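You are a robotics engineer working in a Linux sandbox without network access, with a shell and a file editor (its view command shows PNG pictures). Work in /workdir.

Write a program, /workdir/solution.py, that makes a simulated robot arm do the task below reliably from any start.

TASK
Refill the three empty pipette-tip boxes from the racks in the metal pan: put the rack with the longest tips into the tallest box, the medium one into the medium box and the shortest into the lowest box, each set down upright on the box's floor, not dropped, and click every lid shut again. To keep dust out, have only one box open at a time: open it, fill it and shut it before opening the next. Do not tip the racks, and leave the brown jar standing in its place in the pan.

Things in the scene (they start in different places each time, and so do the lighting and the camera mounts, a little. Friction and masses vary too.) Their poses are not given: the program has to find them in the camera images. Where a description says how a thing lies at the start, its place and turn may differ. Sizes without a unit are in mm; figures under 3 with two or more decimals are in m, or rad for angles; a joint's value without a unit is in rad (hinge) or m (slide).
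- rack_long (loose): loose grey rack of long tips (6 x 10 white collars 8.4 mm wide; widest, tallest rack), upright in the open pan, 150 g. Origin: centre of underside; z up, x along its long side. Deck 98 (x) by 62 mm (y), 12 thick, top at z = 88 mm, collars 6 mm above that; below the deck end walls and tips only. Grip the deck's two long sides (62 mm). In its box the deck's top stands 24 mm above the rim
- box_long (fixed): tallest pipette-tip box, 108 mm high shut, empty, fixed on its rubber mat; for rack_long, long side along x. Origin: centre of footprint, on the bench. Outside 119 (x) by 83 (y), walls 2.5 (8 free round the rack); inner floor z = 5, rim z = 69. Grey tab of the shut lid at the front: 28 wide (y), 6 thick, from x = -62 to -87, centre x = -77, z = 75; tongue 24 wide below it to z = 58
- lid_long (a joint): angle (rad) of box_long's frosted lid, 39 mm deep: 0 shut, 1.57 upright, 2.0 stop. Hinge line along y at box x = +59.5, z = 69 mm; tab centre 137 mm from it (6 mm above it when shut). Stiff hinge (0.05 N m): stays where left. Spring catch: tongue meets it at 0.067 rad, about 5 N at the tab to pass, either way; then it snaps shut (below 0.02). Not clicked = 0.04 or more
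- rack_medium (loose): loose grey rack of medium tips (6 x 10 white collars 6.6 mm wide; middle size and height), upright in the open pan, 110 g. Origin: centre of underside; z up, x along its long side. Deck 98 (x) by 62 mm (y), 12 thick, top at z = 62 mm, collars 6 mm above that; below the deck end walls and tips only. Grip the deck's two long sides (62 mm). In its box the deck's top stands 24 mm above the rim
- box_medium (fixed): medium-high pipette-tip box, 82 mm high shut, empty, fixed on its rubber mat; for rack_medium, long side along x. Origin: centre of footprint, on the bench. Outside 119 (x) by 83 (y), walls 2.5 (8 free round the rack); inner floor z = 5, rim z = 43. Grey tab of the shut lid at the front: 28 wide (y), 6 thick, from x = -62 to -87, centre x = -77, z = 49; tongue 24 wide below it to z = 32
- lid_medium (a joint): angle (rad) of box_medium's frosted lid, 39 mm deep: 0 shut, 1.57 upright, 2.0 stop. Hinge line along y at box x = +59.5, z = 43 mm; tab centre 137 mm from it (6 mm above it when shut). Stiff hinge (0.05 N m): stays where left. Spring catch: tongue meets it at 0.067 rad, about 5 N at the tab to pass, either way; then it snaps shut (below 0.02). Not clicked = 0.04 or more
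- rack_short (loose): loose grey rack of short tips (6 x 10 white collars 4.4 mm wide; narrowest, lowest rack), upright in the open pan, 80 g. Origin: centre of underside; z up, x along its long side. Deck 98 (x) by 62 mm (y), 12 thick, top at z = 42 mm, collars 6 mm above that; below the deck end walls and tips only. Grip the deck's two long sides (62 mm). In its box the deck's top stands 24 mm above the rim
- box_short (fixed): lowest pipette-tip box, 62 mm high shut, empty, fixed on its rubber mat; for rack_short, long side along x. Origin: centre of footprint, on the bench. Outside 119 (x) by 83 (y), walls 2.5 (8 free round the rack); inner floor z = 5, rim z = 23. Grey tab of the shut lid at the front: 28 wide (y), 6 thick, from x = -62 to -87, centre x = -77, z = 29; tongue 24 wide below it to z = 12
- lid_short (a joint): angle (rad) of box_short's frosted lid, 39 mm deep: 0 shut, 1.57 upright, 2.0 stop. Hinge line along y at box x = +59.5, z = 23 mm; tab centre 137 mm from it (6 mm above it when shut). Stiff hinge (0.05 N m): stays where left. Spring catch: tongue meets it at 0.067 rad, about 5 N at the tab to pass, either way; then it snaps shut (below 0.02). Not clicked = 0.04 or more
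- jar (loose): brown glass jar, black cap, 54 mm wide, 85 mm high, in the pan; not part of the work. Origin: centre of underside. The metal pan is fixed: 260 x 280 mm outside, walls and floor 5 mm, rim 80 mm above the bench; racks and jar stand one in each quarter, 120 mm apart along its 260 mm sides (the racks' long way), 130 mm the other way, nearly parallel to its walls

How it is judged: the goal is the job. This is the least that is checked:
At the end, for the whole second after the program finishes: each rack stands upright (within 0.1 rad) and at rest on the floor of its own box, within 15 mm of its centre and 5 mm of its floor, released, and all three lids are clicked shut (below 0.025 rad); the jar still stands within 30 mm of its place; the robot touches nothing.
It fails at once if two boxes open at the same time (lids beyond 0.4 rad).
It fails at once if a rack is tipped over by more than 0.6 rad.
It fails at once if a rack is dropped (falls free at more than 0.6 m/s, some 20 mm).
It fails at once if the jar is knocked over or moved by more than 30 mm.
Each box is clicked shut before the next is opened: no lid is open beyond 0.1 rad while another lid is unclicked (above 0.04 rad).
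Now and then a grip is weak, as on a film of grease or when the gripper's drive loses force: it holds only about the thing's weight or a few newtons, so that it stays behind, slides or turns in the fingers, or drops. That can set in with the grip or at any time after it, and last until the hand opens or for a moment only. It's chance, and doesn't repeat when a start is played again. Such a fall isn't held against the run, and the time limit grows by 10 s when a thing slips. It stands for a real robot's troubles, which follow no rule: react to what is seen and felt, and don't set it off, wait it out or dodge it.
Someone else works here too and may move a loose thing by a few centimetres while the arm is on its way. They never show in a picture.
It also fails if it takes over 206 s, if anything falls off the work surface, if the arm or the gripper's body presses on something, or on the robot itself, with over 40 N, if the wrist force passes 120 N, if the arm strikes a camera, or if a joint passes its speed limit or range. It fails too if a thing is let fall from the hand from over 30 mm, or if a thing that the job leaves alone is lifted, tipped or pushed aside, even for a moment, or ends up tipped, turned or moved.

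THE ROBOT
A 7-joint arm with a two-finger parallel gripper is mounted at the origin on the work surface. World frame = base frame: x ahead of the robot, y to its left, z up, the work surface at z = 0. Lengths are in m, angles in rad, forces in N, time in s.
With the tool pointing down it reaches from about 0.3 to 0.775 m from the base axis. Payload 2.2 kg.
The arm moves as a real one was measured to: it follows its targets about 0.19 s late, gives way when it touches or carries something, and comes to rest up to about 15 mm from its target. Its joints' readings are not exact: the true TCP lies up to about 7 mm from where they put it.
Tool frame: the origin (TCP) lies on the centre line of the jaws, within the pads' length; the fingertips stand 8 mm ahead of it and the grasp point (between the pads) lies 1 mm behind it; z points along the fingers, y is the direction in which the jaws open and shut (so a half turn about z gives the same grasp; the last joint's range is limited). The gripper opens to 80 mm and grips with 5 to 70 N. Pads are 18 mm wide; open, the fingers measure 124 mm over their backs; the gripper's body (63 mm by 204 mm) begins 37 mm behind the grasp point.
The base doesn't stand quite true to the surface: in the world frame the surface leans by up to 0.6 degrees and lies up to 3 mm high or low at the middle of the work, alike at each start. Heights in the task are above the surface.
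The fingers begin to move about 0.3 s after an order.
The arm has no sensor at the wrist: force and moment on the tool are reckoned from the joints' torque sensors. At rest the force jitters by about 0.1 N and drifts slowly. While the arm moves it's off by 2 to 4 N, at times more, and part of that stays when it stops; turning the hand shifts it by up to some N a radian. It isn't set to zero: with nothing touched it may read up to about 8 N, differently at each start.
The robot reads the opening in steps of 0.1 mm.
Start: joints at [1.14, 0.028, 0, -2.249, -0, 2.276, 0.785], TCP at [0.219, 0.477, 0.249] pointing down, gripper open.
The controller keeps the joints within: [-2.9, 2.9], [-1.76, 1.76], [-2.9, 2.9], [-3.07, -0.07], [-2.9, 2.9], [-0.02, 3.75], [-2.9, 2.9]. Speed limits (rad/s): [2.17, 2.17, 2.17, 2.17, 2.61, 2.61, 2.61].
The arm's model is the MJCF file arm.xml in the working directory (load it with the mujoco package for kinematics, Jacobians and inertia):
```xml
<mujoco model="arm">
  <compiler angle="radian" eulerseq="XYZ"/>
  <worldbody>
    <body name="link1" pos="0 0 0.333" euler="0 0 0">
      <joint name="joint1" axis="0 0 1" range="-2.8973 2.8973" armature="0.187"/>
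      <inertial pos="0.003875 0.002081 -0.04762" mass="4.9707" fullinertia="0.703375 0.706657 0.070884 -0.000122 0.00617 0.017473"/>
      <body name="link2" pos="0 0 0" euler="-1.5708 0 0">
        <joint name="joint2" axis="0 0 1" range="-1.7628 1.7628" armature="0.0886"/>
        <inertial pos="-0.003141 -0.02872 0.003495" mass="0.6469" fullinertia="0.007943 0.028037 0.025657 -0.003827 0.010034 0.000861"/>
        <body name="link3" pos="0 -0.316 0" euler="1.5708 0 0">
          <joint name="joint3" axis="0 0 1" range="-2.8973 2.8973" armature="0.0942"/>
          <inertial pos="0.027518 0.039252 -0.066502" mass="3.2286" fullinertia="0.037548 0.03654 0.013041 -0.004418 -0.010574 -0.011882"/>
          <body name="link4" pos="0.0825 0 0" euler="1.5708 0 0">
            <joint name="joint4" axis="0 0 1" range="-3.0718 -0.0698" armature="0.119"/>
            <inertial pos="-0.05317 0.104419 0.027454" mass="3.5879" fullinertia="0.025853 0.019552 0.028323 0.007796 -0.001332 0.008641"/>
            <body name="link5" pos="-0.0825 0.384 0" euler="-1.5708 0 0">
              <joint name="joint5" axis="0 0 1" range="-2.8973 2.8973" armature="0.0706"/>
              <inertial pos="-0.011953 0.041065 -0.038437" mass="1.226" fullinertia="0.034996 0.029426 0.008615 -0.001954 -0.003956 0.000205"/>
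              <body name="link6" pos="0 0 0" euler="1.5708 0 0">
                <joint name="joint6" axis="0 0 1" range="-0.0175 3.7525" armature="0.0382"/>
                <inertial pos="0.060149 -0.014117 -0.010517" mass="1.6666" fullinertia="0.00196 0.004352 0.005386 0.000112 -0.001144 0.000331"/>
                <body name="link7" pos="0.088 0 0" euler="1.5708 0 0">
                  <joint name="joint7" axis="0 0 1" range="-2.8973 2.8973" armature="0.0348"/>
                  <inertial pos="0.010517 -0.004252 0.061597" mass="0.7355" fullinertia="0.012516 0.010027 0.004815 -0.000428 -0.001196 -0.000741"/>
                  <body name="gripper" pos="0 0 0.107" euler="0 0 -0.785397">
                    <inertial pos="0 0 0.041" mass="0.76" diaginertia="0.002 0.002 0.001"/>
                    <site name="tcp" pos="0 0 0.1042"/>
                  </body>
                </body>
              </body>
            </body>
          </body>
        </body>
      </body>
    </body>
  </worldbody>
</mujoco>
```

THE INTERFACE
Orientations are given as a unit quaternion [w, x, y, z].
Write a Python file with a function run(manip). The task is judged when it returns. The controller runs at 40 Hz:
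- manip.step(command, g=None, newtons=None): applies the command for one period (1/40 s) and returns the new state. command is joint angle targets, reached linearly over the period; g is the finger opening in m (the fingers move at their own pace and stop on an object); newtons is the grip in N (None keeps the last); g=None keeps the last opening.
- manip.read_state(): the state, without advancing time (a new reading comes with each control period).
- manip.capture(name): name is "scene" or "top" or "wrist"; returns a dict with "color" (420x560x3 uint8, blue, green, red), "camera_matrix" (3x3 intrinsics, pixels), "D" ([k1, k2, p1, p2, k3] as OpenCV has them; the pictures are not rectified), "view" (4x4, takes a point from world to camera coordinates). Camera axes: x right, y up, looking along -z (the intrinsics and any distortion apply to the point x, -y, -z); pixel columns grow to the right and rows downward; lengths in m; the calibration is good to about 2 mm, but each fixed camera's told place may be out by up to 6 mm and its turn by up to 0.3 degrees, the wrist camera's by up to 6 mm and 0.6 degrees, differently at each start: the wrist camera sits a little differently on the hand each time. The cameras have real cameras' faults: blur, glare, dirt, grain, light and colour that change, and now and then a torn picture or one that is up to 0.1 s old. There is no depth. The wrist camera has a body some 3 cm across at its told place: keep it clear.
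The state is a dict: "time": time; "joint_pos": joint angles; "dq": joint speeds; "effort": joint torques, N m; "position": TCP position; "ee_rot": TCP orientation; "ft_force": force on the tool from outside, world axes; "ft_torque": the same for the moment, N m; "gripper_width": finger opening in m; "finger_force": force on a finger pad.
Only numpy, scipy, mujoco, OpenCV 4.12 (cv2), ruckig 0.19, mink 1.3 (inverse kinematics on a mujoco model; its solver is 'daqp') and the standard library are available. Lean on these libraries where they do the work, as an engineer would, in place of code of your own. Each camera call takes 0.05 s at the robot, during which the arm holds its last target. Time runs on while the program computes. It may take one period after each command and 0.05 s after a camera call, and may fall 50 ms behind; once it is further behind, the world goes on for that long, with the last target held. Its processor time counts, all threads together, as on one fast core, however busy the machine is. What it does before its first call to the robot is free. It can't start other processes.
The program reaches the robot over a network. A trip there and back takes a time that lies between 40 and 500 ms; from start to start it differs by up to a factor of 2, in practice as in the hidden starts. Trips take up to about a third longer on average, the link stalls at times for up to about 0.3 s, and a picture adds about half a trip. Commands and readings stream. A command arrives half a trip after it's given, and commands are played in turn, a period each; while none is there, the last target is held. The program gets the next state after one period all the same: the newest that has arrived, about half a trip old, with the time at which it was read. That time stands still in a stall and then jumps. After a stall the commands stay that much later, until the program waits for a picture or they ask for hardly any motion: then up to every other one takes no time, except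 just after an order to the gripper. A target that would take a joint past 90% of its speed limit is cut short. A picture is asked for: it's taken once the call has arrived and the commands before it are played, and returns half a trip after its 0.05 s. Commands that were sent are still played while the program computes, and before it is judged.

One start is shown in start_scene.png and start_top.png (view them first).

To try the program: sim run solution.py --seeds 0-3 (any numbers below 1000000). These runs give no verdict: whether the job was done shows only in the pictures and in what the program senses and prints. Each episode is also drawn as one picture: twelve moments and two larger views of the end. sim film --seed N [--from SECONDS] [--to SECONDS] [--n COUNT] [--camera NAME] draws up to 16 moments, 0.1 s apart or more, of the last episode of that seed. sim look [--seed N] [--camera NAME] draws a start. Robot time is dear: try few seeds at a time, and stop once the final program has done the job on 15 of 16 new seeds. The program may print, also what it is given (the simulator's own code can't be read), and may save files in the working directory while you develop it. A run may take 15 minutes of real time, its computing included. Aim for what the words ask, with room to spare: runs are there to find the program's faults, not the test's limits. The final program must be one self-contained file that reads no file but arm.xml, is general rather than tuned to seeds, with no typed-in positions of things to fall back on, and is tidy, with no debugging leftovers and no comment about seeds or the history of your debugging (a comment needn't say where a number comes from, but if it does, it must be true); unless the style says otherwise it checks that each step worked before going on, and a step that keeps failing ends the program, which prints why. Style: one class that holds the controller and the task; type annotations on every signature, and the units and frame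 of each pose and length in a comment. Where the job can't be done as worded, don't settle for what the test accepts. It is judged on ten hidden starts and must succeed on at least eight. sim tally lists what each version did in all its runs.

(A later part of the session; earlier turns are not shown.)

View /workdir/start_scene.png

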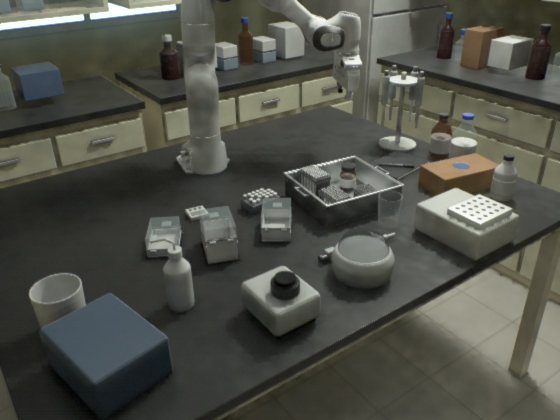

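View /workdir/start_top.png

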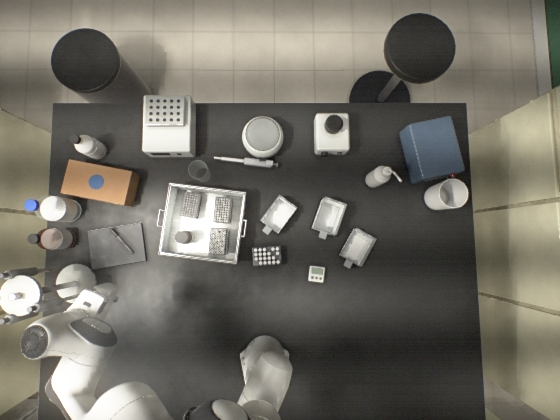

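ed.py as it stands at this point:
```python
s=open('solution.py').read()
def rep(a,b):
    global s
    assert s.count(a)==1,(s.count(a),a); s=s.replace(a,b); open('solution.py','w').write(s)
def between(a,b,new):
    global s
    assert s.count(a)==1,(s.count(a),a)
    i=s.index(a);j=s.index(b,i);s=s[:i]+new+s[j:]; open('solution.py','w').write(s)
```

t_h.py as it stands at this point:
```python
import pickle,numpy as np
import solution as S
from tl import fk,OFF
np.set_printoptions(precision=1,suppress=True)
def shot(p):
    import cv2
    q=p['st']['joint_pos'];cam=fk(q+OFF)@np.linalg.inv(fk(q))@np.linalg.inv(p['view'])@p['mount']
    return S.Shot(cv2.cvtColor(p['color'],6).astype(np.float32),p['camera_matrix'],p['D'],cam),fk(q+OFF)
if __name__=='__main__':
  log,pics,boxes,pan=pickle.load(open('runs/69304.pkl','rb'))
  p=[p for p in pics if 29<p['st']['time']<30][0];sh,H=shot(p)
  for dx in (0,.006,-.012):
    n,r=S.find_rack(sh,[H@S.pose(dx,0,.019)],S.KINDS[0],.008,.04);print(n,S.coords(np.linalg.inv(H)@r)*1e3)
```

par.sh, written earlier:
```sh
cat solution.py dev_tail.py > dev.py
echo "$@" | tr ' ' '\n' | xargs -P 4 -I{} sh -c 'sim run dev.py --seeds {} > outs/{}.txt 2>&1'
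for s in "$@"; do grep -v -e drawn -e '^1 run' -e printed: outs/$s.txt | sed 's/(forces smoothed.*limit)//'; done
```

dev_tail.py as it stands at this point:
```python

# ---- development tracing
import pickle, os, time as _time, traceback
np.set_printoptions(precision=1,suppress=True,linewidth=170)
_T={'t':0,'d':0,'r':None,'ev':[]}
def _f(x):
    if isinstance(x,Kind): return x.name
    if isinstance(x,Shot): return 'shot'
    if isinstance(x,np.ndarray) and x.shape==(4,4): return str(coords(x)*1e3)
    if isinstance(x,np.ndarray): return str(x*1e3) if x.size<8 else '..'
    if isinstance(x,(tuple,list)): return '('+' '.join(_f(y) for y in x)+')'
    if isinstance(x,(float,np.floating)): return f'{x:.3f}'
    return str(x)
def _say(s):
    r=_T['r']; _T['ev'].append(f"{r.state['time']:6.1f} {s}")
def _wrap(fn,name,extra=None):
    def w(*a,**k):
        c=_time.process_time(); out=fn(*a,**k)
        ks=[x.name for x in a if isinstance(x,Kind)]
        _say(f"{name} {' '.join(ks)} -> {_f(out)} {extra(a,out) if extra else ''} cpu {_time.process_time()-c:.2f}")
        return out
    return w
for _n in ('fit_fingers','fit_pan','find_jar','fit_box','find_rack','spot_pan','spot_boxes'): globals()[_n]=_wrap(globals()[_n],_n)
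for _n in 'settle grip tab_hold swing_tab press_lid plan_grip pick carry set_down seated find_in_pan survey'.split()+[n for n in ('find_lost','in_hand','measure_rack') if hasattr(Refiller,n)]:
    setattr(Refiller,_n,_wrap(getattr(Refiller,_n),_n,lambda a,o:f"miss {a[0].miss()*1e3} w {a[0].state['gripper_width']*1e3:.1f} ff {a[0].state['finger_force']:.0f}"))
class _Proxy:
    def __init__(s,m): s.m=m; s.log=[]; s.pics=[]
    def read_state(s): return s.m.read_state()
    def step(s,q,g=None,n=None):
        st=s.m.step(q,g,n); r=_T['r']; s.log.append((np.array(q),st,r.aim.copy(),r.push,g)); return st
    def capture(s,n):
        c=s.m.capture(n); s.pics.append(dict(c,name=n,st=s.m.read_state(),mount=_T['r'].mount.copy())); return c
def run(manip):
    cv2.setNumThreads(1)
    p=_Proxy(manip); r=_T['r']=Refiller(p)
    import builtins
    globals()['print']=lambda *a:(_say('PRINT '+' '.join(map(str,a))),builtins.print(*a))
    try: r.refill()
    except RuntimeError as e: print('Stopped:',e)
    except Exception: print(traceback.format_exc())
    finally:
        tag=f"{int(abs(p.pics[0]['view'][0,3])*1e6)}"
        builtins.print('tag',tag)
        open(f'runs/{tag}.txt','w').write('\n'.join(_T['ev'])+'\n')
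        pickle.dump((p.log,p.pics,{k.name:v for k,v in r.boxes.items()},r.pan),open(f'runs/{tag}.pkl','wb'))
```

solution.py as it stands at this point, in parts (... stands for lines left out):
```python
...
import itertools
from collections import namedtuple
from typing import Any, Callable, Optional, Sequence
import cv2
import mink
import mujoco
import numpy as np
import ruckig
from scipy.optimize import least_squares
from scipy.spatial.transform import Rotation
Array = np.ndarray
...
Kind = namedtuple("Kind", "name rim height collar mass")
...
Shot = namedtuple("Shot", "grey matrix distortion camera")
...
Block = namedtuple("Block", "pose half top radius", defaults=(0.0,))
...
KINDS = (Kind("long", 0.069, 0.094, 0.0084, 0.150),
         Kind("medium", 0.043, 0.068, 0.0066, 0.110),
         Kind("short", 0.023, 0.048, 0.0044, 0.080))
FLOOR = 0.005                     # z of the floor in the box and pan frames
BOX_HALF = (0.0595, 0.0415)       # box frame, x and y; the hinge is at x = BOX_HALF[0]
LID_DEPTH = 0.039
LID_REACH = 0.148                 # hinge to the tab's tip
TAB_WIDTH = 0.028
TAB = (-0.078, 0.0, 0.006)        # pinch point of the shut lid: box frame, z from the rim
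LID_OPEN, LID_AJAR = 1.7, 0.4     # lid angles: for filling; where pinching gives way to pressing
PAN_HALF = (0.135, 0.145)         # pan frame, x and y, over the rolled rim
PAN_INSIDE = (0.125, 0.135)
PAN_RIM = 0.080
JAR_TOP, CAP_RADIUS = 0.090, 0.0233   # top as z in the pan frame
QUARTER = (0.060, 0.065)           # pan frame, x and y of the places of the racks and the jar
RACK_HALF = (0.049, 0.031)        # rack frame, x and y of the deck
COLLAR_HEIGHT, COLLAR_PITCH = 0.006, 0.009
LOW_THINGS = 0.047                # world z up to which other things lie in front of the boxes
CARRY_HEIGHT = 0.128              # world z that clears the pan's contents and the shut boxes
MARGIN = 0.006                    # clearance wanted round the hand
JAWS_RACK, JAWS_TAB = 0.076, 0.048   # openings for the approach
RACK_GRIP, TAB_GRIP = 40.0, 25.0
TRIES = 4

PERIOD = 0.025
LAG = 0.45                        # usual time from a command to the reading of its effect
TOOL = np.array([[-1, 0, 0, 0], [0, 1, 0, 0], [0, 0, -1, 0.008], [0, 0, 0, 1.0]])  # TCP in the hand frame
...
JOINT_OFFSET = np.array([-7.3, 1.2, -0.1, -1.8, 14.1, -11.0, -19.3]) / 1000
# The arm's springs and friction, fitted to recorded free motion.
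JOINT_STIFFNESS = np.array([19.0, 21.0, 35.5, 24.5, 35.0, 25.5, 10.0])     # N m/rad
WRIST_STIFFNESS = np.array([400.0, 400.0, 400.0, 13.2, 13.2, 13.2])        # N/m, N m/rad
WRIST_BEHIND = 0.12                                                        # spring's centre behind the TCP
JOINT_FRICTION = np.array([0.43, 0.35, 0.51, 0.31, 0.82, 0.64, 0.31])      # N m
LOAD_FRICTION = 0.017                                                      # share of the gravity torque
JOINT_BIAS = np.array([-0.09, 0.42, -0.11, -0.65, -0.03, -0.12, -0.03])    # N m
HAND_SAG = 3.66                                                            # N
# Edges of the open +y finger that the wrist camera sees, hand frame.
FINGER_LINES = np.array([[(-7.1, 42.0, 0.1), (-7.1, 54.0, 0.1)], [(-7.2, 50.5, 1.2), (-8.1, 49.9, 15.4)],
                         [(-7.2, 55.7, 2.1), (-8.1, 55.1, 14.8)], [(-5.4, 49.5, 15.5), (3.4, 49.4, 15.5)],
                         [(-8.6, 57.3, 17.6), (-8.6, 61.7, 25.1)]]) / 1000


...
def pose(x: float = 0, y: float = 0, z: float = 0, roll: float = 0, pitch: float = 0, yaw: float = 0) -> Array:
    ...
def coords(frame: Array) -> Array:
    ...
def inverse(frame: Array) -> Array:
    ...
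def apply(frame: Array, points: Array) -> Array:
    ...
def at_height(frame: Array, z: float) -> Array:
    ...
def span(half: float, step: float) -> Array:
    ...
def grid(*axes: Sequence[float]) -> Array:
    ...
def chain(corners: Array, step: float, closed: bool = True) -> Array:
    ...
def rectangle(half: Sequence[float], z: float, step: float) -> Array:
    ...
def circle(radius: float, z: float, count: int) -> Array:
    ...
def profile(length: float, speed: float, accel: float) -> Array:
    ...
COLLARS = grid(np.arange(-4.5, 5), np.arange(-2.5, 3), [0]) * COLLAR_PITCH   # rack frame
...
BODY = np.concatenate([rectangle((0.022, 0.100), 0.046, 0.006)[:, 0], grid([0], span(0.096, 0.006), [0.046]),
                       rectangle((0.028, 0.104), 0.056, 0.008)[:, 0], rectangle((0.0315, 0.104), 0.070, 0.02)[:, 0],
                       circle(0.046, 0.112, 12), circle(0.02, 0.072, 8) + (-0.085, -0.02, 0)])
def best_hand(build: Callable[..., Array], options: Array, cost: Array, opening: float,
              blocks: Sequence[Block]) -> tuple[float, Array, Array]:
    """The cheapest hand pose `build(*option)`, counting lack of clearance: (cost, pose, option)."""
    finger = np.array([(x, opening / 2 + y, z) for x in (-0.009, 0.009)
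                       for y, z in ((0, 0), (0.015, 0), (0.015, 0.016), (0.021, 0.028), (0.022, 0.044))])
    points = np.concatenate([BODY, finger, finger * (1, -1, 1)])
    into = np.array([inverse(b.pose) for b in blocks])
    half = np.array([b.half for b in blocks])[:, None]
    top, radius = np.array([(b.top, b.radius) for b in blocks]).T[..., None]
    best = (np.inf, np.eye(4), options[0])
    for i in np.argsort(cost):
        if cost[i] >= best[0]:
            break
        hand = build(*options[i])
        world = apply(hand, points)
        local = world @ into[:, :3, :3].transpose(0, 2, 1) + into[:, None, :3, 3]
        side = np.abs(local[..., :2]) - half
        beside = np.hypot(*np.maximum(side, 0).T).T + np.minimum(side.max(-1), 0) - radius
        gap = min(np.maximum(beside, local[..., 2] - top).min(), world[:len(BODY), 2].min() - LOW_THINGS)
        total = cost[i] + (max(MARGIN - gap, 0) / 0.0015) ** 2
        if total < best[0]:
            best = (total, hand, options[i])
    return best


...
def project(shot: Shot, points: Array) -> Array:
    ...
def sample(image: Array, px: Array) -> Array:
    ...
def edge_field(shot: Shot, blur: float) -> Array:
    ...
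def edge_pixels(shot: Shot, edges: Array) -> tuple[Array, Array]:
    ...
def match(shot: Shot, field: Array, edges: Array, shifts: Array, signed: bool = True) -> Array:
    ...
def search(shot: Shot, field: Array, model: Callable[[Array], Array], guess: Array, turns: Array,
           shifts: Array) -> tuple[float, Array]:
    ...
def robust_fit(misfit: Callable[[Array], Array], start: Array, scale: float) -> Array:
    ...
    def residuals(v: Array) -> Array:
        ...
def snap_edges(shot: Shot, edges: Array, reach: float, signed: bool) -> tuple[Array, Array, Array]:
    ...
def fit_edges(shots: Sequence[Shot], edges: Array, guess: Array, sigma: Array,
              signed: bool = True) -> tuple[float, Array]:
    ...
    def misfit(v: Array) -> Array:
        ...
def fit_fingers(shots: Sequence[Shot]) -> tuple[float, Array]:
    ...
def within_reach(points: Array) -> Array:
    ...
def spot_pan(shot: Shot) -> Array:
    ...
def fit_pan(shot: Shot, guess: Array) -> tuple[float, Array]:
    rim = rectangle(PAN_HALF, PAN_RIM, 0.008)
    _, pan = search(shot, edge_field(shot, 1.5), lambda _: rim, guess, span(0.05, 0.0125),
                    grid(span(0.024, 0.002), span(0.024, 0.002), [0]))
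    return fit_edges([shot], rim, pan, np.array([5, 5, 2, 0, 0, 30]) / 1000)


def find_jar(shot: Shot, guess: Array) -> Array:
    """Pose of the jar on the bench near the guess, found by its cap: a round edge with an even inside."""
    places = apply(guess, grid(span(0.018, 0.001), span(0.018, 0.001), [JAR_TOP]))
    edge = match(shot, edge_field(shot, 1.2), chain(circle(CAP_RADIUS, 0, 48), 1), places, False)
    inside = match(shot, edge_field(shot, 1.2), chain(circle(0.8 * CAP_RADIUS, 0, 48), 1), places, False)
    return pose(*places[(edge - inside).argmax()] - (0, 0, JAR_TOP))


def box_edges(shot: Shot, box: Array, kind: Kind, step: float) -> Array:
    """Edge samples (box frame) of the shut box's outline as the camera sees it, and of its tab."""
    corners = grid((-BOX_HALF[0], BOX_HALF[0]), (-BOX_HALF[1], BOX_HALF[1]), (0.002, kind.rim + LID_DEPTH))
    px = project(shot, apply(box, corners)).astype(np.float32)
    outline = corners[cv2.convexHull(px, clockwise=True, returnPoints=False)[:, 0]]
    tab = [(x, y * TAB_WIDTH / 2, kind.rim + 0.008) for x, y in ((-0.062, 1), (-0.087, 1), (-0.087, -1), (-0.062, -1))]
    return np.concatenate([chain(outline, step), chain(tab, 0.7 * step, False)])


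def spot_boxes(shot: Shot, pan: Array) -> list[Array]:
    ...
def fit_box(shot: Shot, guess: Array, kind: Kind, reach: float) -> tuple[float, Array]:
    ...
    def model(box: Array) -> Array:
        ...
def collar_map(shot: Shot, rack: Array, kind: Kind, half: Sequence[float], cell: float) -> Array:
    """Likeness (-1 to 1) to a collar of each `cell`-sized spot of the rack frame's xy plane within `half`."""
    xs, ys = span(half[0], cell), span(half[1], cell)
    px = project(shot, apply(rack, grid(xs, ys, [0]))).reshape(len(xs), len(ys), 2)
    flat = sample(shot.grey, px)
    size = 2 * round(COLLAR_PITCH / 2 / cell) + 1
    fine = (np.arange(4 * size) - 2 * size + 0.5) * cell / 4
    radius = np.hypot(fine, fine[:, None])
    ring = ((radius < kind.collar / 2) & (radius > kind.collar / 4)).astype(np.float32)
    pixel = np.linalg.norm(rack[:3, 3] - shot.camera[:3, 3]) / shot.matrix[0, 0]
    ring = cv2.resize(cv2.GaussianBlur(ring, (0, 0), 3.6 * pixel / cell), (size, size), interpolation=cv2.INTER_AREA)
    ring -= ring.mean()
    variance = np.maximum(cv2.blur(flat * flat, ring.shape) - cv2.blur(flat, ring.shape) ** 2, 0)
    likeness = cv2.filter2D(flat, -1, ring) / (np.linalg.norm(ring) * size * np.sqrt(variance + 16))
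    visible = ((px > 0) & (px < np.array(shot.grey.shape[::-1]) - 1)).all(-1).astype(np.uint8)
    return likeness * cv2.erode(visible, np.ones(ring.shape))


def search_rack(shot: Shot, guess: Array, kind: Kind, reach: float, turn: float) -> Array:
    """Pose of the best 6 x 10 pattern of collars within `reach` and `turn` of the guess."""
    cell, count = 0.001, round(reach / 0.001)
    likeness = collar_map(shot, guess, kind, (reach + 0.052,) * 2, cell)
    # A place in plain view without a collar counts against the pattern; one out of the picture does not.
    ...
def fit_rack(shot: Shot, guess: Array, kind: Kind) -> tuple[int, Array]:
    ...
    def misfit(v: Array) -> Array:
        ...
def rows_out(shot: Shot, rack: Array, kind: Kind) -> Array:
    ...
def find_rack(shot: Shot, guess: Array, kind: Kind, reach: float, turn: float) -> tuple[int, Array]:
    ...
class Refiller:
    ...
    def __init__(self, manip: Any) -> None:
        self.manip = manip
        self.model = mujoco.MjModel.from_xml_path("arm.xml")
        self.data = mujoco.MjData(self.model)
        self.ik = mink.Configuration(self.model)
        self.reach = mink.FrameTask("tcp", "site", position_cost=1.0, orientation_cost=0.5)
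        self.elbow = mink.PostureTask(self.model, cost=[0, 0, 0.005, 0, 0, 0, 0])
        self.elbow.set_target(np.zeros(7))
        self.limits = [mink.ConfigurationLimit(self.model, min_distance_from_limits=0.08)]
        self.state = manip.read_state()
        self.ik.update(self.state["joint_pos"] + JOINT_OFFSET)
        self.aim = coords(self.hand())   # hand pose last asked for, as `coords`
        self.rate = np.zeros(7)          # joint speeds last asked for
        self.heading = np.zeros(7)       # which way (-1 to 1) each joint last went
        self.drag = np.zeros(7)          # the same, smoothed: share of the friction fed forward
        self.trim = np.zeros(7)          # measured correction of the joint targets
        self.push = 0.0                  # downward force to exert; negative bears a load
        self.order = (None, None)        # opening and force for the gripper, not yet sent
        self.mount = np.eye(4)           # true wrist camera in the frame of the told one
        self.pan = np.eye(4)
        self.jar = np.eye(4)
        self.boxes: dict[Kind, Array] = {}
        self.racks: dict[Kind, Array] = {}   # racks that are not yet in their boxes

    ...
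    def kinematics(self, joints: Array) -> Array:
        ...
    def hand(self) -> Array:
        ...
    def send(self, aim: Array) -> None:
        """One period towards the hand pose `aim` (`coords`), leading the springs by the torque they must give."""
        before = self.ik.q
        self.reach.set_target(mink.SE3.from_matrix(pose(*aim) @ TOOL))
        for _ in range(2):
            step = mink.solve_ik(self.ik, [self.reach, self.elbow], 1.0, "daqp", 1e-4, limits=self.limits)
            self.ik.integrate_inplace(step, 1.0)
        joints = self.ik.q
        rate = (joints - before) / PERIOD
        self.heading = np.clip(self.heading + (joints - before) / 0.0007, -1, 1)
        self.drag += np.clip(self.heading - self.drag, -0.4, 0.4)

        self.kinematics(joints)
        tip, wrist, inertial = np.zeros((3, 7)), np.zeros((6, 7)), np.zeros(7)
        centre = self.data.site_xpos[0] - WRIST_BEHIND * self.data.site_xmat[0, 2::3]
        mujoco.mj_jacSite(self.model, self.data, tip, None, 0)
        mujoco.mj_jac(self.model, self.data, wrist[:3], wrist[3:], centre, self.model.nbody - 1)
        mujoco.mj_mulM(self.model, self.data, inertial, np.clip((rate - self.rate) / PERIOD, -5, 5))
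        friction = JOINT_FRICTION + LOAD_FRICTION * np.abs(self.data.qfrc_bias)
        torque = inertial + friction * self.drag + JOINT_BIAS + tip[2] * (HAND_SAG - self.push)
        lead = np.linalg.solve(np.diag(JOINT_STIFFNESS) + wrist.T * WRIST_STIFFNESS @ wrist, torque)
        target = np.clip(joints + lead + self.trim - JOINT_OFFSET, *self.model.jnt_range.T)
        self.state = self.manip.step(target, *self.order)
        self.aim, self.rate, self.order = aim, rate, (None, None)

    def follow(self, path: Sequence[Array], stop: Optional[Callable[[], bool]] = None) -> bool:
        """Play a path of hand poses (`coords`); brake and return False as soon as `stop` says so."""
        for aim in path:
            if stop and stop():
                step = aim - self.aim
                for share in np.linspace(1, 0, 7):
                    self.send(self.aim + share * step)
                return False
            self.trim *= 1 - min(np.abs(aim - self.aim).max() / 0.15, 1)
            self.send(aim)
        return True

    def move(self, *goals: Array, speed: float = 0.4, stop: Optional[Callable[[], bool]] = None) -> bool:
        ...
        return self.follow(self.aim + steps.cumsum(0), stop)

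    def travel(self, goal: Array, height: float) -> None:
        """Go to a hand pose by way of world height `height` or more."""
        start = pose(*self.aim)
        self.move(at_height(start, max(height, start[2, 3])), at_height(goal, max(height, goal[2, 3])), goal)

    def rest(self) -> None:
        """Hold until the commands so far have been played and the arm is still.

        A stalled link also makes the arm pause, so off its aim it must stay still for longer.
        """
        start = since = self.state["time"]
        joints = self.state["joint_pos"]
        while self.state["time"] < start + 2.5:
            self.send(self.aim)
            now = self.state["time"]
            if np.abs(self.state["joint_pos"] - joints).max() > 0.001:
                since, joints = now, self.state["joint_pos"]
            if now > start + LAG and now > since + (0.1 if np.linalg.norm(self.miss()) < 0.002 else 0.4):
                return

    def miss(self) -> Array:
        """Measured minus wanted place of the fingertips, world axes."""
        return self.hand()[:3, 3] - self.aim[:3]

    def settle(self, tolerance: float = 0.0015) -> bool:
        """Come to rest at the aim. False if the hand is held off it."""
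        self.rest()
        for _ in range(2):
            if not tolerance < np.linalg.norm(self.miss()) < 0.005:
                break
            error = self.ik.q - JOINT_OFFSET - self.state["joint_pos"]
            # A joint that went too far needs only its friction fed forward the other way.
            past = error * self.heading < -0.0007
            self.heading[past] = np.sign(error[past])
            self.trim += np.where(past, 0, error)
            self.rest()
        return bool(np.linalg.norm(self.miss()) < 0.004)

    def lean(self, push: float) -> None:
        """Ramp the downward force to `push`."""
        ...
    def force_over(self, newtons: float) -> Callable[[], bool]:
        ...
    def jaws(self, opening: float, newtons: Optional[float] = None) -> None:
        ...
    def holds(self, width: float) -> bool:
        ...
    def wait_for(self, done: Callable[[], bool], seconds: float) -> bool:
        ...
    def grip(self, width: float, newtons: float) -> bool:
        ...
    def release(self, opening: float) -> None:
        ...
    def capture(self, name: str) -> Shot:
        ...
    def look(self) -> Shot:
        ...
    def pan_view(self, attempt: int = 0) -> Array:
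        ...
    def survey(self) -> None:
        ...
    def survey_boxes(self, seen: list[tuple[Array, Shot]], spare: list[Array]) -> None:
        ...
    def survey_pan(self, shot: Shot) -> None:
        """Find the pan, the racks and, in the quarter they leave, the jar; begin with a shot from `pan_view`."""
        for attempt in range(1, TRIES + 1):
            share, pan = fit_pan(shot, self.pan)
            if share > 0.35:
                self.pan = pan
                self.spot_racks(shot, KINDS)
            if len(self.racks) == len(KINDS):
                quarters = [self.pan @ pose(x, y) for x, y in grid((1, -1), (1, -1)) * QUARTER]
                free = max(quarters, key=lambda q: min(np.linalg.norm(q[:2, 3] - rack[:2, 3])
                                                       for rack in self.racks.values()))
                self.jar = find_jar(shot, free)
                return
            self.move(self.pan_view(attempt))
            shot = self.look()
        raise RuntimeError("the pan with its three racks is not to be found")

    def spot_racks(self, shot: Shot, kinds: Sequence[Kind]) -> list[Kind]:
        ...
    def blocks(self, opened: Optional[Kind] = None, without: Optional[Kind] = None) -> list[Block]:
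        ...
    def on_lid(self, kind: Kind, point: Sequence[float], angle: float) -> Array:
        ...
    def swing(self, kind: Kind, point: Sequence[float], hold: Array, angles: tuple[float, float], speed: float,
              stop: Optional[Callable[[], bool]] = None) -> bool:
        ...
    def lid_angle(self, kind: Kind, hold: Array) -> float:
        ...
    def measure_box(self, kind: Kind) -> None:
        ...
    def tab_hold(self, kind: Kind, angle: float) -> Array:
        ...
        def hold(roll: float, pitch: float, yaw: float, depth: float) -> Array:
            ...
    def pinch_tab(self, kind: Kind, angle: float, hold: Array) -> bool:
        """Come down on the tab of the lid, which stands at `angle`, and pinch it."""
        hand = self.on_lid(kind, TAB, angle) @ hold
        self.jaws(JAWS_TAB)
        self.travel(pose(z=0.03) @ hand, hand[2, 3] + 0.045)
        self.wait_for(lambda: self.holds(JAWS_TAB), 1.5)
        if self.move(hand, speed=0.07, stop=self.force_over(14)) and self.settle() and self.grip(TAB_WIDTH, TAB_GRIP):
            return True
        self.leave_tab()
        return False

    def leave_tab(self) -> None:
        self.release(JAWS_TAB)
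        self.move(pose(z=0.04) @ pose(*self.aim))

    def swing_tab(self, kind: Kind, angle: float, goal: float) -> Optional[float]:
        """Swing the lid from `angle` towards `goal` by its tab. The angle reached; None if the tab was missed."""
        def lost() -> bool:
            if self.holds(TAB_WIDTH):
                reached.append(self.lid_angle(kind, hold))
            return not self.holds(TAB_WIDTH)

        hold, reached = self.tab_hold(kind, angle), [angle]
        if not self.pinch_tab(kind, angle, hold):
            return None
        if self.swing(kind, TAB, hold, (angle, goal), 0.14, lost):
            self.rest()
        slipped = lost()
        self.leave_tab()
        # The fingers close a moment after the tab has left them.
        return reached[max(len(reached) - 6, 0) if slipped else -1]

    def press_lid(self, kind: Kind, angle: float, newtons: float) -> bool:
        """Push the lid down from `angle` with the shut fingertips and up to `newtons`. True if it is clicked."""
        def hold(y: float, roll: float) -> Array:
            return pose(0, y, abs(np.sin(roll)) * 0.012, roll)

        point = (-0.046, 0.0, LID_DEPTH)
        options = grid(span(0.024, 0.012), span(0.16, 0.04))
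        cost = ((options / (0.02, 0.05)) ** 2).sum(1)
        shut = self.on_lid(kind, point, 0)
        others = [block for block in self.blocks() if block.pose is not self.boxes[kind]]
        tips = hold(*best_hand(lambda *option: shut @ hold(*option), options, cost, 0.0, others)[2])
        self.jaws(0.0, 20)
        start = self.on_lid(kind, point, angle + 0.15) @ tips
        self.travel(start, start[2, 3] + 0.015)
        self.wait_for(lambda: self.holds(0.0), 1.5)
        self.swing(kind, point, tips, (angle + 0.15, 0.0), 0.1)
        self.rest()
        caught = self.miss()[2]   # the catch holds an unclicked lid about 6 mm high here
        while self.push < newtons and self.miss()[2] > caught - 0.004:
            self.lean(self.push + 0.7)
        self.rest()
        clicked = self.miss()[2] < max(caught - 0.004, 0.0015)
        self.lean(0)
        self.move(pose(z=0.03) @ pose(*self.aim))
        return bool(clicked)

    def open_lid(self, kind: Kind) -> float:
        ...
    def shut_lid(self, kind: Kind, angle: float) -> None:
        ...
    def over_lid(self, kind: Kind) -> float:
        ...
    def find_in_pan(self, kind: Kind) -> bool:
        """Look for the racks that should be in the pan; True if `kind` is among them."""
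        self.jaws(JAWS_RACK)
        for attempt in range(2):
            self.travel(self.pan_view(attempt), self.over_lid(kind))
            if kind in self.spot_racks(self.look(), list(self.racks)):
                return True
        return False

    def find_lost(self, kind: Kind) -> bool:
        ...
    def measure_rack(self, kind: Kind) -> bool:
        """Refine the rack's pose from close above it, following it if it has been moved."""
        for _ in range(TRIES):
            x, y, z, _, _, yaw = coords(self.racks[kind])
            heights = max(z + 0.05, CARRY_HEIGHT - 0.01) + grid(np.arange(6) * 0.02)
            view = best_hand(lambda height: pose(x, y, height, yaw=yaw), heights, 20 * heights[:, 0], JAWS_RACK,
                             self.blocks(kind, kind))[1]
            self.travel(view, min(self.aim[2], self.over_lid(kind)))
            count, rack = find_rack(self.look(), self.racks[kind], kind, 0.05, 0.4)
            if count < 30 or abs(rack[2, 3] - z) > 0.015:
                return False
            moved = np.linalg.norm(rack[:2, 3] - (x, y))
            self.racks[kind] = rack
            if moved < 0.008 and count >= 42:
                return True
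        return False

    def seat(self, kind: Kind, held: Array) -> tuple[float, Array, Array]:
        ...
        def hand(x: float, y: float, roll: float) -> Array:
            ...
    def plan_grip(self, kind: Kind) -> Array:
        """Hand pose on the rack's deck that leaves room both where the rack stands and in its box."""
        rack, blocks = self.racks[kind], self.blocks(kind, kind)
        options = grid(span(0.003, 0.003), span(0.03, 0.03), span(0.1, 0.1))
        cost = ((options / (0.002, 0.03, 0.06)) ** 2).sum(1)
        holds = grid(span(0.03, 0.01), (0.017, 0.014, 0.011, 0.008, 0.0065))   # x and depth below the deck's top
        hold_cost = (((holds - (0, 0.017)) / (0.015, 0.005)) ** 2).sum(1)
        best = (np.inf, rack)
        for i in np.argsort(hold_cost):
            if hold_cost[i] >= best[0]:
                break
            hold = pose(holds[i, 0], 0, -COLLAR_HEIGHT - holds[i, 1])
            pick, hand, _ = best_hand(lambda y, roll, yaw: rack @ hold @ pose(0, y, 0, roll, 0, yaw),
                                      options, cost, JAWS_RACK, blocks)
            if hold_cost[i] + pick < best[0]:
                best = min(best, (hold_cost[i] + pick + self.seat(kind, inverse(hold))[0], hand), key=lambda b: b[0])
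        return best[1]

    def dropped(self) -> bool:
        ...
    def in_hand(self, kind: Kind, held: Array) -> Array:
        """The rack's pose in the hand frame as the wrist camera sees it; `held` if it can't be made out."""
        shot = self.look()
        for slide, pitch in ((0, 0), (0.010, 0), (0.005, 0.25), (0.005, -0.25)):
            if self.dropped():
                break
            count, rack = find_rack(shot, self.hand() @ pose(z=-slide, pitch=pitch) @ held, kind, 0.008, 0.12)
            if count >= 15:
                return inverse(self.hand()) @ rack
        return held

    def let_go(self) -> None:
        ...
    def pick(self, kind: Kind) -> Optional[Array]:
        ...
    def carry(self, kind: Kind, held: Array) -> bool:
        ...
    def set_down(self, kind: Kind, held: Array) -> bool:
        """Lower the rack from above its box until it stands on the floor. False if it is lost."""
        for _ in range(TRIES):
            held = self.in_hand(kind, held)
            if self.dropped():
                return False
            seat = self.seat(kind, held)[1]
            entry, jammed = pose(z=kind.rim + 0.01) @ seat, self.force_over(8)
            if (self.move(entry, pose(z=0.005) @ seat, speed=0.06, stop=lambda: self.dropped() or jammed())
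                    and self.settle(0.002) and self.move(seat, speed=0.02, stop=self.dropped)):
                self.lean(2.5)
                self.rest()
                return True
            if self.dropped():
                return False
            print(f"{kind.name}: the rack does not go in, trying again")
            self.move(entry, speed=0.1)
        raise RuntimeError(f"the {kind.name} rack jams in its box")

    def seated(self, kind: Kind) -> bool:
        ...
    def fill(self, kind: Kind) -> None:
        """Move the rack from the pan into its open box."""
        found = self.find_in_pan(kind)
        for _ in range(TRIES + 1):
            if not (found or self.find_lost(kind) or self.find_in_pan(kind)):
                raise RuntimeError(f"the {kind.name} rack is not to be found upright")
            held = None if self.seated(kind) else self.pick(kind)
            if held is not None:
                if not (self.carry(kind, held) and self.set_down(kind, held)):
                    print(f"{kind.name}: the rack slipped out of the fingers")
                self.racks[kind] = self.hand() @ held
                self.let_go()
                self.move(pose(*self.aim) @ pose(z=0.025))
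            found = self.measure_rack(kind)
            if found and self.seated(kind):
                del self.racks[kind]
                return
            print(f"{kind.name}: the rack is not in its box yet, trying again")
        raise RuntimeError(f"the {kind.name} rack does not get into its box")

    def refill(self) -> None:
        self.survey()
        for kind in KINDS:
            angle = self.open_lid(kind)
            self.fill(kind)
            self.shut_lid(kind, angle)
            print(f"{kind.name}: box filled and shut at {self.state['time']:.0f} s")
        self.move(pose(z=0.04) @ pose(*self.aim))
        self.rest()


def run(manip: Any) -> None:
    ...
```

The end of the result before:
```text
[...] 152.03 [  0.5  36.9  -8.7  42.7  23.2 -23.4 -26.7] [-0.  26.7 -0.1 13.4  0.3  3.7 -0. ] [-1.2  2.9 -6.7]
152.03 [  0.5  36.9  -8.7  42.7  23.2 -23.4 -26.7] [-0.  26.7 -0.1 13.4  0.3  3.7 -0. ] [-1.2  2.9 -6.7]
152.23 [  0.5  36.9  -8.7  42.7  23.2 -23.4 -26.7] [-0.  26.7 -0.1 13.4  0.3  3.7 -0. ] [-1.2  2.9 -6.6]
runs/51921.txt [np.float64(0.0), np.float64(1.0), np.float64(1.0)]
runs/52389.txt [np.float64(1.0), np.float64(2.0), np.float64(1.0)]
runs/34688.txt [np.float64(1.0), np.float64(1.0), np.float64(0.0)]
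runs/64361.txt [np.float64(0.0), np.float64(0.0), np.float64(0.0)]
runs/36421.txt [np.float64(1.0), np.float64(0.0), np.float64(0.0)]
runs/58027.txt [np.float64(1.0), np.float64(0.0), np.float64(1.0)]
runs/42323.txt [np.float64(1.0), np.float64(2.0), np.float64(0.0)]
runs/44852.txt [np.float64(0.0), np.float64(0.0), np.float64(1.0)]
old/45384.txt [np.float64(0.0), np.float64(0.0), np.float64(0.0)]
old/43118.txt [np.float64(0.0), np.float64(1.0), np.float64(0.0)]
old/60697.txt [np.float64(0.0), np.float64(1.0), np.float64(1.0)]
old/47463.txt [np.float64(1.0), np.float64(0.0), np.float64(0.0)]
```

```bash
cd /workdir; python - <<'E'
from ed import *
# controller
rep("self.trim = np.zeros(7)          # measured correction of the joint targets","self.trim = np.zeros(3)          # force (world axes) that takes out a measured miss")
rep("+ tip[2] * (HAND_SAG - self.push)","+ tip.T @ (self.trim + (0, 0, HAND_SAG - self.push))")
rep("joints + lead + self.trim - JOINT_OFFSET","joints + lead - JOINT_OFFSET")
rep("np.abs(aim - self.aim).max() / 0.15","np.abs(aim - self.aim).max() / 0.03")
rep("HAND_SAG = 3.66  ","TIP_STIFFNESS = 600.0                                                      # N/m, roughly, at the TCP\nHAND_SAG = 3.66  ")
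rep("orientation_cost=0.5","orientation_cost=0.2")
rep("cost=[0, 0, 0.005, 0, 0, 0, 0]","cost=[0, 0, 0.003, 0, 0, 0, 0]")
rep("min_distance_from_limits=0.08)]",'''min_distance_from_limits=0.08),
                       mink.VelocityLimit(self.model, {f"joint{i}": 1.2 if i < 5 else 1.9 for i in range(1, 8)})]''')
rep('''[self.reach, self.elbow], 1.0, "daqp", 1e-4, limits=self.limits)
            self.ik.integrate_inplace(step, 1.0)''','''[self.reach, self.elbow], PERIOD / 2, "daqp", 1e-4, limits=self.limits)
            self.ik.integrate_inplace(step, PERIOD / 2)''')
between("    def rest(self)","    def miss(self)",'''    def rest(self, patience: float = 0.35) -> None:
        """Hold until the commands so far have been played and the arm is still.

        A stalled link also makes the arm pause, so off its aim it must stay still for `patience`.
        """
        start = since = self.state["time"]
        joints = self.state["joint_pos"]
        while self.state["time"] < start + 2.5:
            self.send(self.aim)
            now = self.state["time"]
            if np.abs(self.state["joint_pos"] - joints).max() > 0.001:
                since, joints = now, self.state["joint_pos"]
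            if now > start + LAG and now > since + (0.08 if np.linalg.norm(self.miss()) < 0.004 else patience):
                return

''')
between("    def settle(self","    def lean(",'''    def settle(self, tolerance: float = 0.0015) -> bool:
        """Come to rest within `tolerance` of the aim's height and twice that sideways. False if held off it."""
        self.rest()
        for _ in range(2):
            if (np.abs(self.miss()) < np.array([2, 2, 1]) * tolerance).all() or np.linalg.norm(self.miss()) > 0.007:
                break
            self.trim -= TIP_STIFFNESS * self.miss()
            self.rest()
        return bool((np.abs(self.miss()) < np.array([2, 2, 1]) * tolerance + 0.002).all())

''')
rep("        self.rest()\n        return self.capture(\"wrist\")","        self.rest(0.1)\n        return self.capture(\"wrist\")")
rep("MARGIN = 0.006 ","MARGIN = 0.0045")
rep("max(MARGIN - gap, 0) / 0.0015","max(MARGIN - gap, 0) / 0.001")
# tab approach
between('''        self.travel(pose(z=0.03) @ hand''',"    def swing_tab(",'''        self.travel(hand @ pose(z=0.045), hand[2, 3] + 0.05)
        self.wait_for(lambda: self.holds(JAWS_TAB) and np.linalg.norm(self.miss()[:2]) < 0.005, 1.5)
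        if (self.move(hand, speed=0.08, stop=self.force_over(12)) and self.settle(0.003 if angle else 0.0015)
                and self.grip(TAB_WIDTH, TAB_GRIP)):
            return True
        self.leave_tab()
        return False

    def leave_tab(self) -> None:
        self.release(JAWS_TAB)
        self.move(pose(*self.aim) @ pose(z=0.025))

''')
rep("self.travel(start, start[2, 3] + 0.015)","self.travel(start, start[2, 3] + 0.01)")
rep("        self.rest()\n        caught","        self.rest(0.1)\n        caught")
rep("self.lean(self.push + 0.7)","self.lean(self.push + 0.8)")
rep("self.move(pose(z=0.03) @ pose(*self.aim))\n        return bool(clicked)","self.move(pose(z=0.02) @ pose(*self.aim))\n        return bool(clicked)")
rep("self.travel(view, min(self.aim[2], self.over_lid(kind)))","self.travel(view, max(view[2, 3], min(self.aim[2], self.over_lid(kind))))")
rep("self.move(at_height(start, max(height, start[2, 3])), at_height(goal, max(height, goal[2, 3])), goal)",
"self.move(*[at_height(end, height) for end in (start, goal) if end[2, 3] < height - 0.001], goal)")
rep("self.settle(0.002) and self.move(seat","self.settle() and self.move(seat")
between("        found = self.find_in_pan(kind)\n","    def refill(",'''        found = self.find_in_pan(kind) or self.find_lost(kind)
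        for _ in range(TRIES + 1):
            if not found:
                raise RuntimeError(f"the {kind.name} rack is not to be found upright")
            held = self.pick(kind)
            if held is not None:
                arrived = self.carry(kind, held) and self.set_down(kind, held)
                self.racks[kind] = self.hand() @ held
                self.let_go()
                if not arrived:
                    print(f"{kind.name}: the rack slipped out of the fingers")
                found = arrived and self.measure_rack(kind)
            else:
                found = self.measure_rack(kind)
            found = found or self.find_lost(kind) or self.find_in_pan(kind)
            if found and self.seated(kind):
                del self.racks[kind]
                return
            print(f"{kind.name}: the rack is not in its box yet, trying again")
        raise RuntimeError(f"the {kind.name} rack does not get into its box")

''')
# jar refit
between("def find_jar(","def box_edges(",'''def find_jar(shot: Shot, guess: Array, reach: float) -> Array:
    """Pose of the jar on the bench within `reach` of the guess, by its cap: a round edge with an even inside."""
    shifts = grid(span(reach, 0.001), span(reach, 0.001), [0])
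    places, field = apply(guess, shifts + (0, 0, JAR_TOP)), edge_field(shot, 1.2)
    edge, inside = (match(shot, field, chain(circle(share * CAP_RADIUS, 0, 48), 1), places, False)
                    for share in (1.0, 0.8))
    return guess @ pose(*shifts[(edge - inside - 4 * np.linalg.norm(shifts, axis=1)).argmax()])


''')
rep("find_jar(shot, free)","find_jar(shot, free, 0.018)")
rep('''            if kind in self.spot_racks(self.look(), list(self.racks)):
''','''            shot = self.look()
            self.jar = find_jar(shot, self.jar, 0.04)
            if kind in self.spot_racks(shot, list(self.racks)):
''')
# collars
between("    size = 2 * round(COLLAR_PITCH","    visible = ",'''    size = 2 * round(COLLAR_PITCH / 2 / cell) + 1
    fine = (np.arange(4 * size) - 2 * size + 0.5) * cell / 4
    radius = np.hypot(fine, fine[:, None]) / kind.collar
    blur = 3.6 * np.linalg.norm(rack[:3, 3] - shot.camera[:3, 3]) / shot.matrix[0, 0] / cell

    def correlation(white: Array, window: Array, grain: float) -> Array:
        white = cv2.GaussianBlur(white.astype(np.float32), (0, 0), blur)
        white, window = (cv2.resize(a.astype(np.float32), (size, size), interpolation=cv2.INTER_AREA)
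                         for a in (white, window))
        window /= window.sum()
        white -= (white * window).sum()
        variance = np.maximum(cv2.filter2D(flat * flat, -1, window) - cv2.filter2D(flat, -1, window) ** 2, 0)
        return cv2.filter2D(flat, -1, white * window) / np.sqrt((white ** 2 * window).sum() * (variance + grain ** 2))

    # The white ring on the deck or, where glare makes the deck white too, just the dark hole in the ring.
    likeness = np.maximum(correlation((radius > 0.25) & (radius < 0.5), radius >= 0, 4),
                          correlation(radius > 0.21, radius < 0.43, 18))
''')
rep("np.ones(ring.shape))","np.ones((size, size)))")
E
cat > t_reg.py <<'E'
from t_h import *
import glob,re,sys
K={k.name:k for k in S.KINDS};rows=[]
for f in sorted(glob.glob('runs/*.txt')+glob.glob('old/*.txt')):
    log,pics,boxes,pan=pickle.load(open(f[:-3]+'pkl','rb'));seen=set()
    for m in re.finditer(r' *([\d.]+) find_rack (\w+) -> \((\d+) \[(.*?)\]',open(f).read()):
        t=float(m[1]);v=np.array(m[4].split(),float)/1e3
        if t<12 or (t,m[2]) in seen: continue
        seen.add((t,m[2]));p=min(pics,key=lambda p:abs(p['st']['time']-t));sh,H=shot(p)
        if abs(p['st']['time']-t)>.1: continue
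        g=S.pose(*v);near=H[2,3]-v[2]<.02
        n,r=S.find_rack(sh,g@S.pose(.003,.002,.002,yaw=.03),K[m[2]],*((.008,.12) if near else (.05,.4)))
        d=S.coords(S.inverse(g)@r)*1e3;rows.append((int(m[3]),n,*d))
        if np.abs(d[:3]).max()>1.5 or np.abs(d[3:]).max()>25 or n<int(m[3])-3 or n>int(m[3])+8: print(f,t,m[2],near,m[3],n,d)
R=np.array(rows);print(len(R),np.median(R,0),np.percentile(np.abs(R),90,axis=0))
E
OMP_NUM_THREADS=1 python t_reg.py
```

```text
runs/44852.txt 132.9 short True 18 31 [  0.1   0.1   2.3  -3.2 -57.7   1.4]
runs/51921.txt 130.8 short True 40 36 [ 0.1  0.   0.2  0.5 -0.5  0. ]
runs/58027.txt 129.2 short True 0 36 [ 4.  -0.   0.3  0.5  3.5  0.8]
runs/58027.txt 135.3 short False 24 55 [ 0.1 -0.1  0.2  5.7  9.1  3.5]
runs/58027.txt 140.6 short False 24 58 [ 0.2 -0.2  0.   7.2  7.4  3. ]
runs/58027.txt 146.0 short False 20 59 [ 0.1 -0.2  0.1  6.8  8.5  3.3]
runs/58027.txt 151.4 short False 20 59 [ 0.1 -0.2  0.1  6.6  8.6  3.2]
runs/58027.txt 156.7 short False 23 59 [ 0.1 -0.1  0.2  5.8  9.   3.3]
208 [60.  60.   0.  -0.   0.1 -0.   0.1 -0. ] [60.  60.   0.1  0.1  0.2  2.9  3.9  1.1]
```

```bash
cd /workdir; python - <<'E'
from ed import *
rep("grid(span(0.03, 0.01), (0.017,","grid(np.arange(-2, 4) * 0.01, (0.017,")
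E
sed -i "s/pick carry set_down seated/pick carry set_down/" dev_tail.py; mv runs/* old/; sh par.sh 0 11 104 105 106 107 108 109
```

```text
seed 0: ran (148.17 s, 6.58 s of it while the program computed)
  peaks : {'wrist_N': 28.1, 'joint_speed': 0.67}
    long: box filled and shut at 58 s
    medium: box filled and shut at 102 s
    short: box filled and shut at 146 s
    tag 58027
seed 11: ran (151.26 s, 6.51 s of it while the program computed)
  peaks : {'wrist_N': 29.87, 'joint_speed': 0.65}
    long: box filled and shut at 58 s
    medium: box filled and shut at 104 s
    short: box filled and shut at 149 s
    tag 36421
seed 104: ran (149.25 s, 7.02 s of it while the program computed)
  peaks : {'wrist_N': 31.98, 'joint_speed': 0.62}
    long: box filled and shut at 55 s
    medium: box filled and shut at 100 s
    short: box filled and shut at 146 s
    tag 64742
seed 105: ran (160.56 s, 14.16 s of it while the program computed)
  peaks : {'wrist_N': 27.76, 'joint_speed': 0.64}
    long: box filled and shut at 57 s
    medium: box filled and shut at 101 s
    short: box filled and shut at 158 s
    tag 36734
seed 106: ran (148.63 s, 5.08 s of it while the program computed)
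  peaks : {'wrist_N': 38.89, 'joint_speed': 0.59}
    long: box filled and shut at 57 s
    medium: box filled and shut at 102 s
    short: box filled and shut at 146 s
    tag 33347
seed 107: ran (153.24 s, 5.94 s of it while the program computed)
  peaks : {'wrist_N': 28.31, 'joint_speed': 0.6}
    long: box filled and shut at 60 s
    medium: box filled and shut at 106 s
    short: box filled and shut at 151 s
    tag 70569
seed 108: ran (147.04 s, 5.06 s of it while the program computed)
  peaks : {'wrist_N': 27.44, 'joint_speed': 0.71}
    long: box filled and shut at 55 s
    medium: box filled and shut at 100 s
    short: box filled and shut at 144 s
    tag 59619
seed 109: ran (162.85 s, 5.79 s of it while the program computed)
  peaks : {'wrist_N': 31.44, 'joint_speed': 0.62}
    long: box filled and shut at 57 s
    medium: the rack is not in its box yet, trying again
    medium: box filled and shut at 109 s
    short: the rack is not in its box yet, trying again
    short: box filled and shut at 160 s
    tag 85635
```

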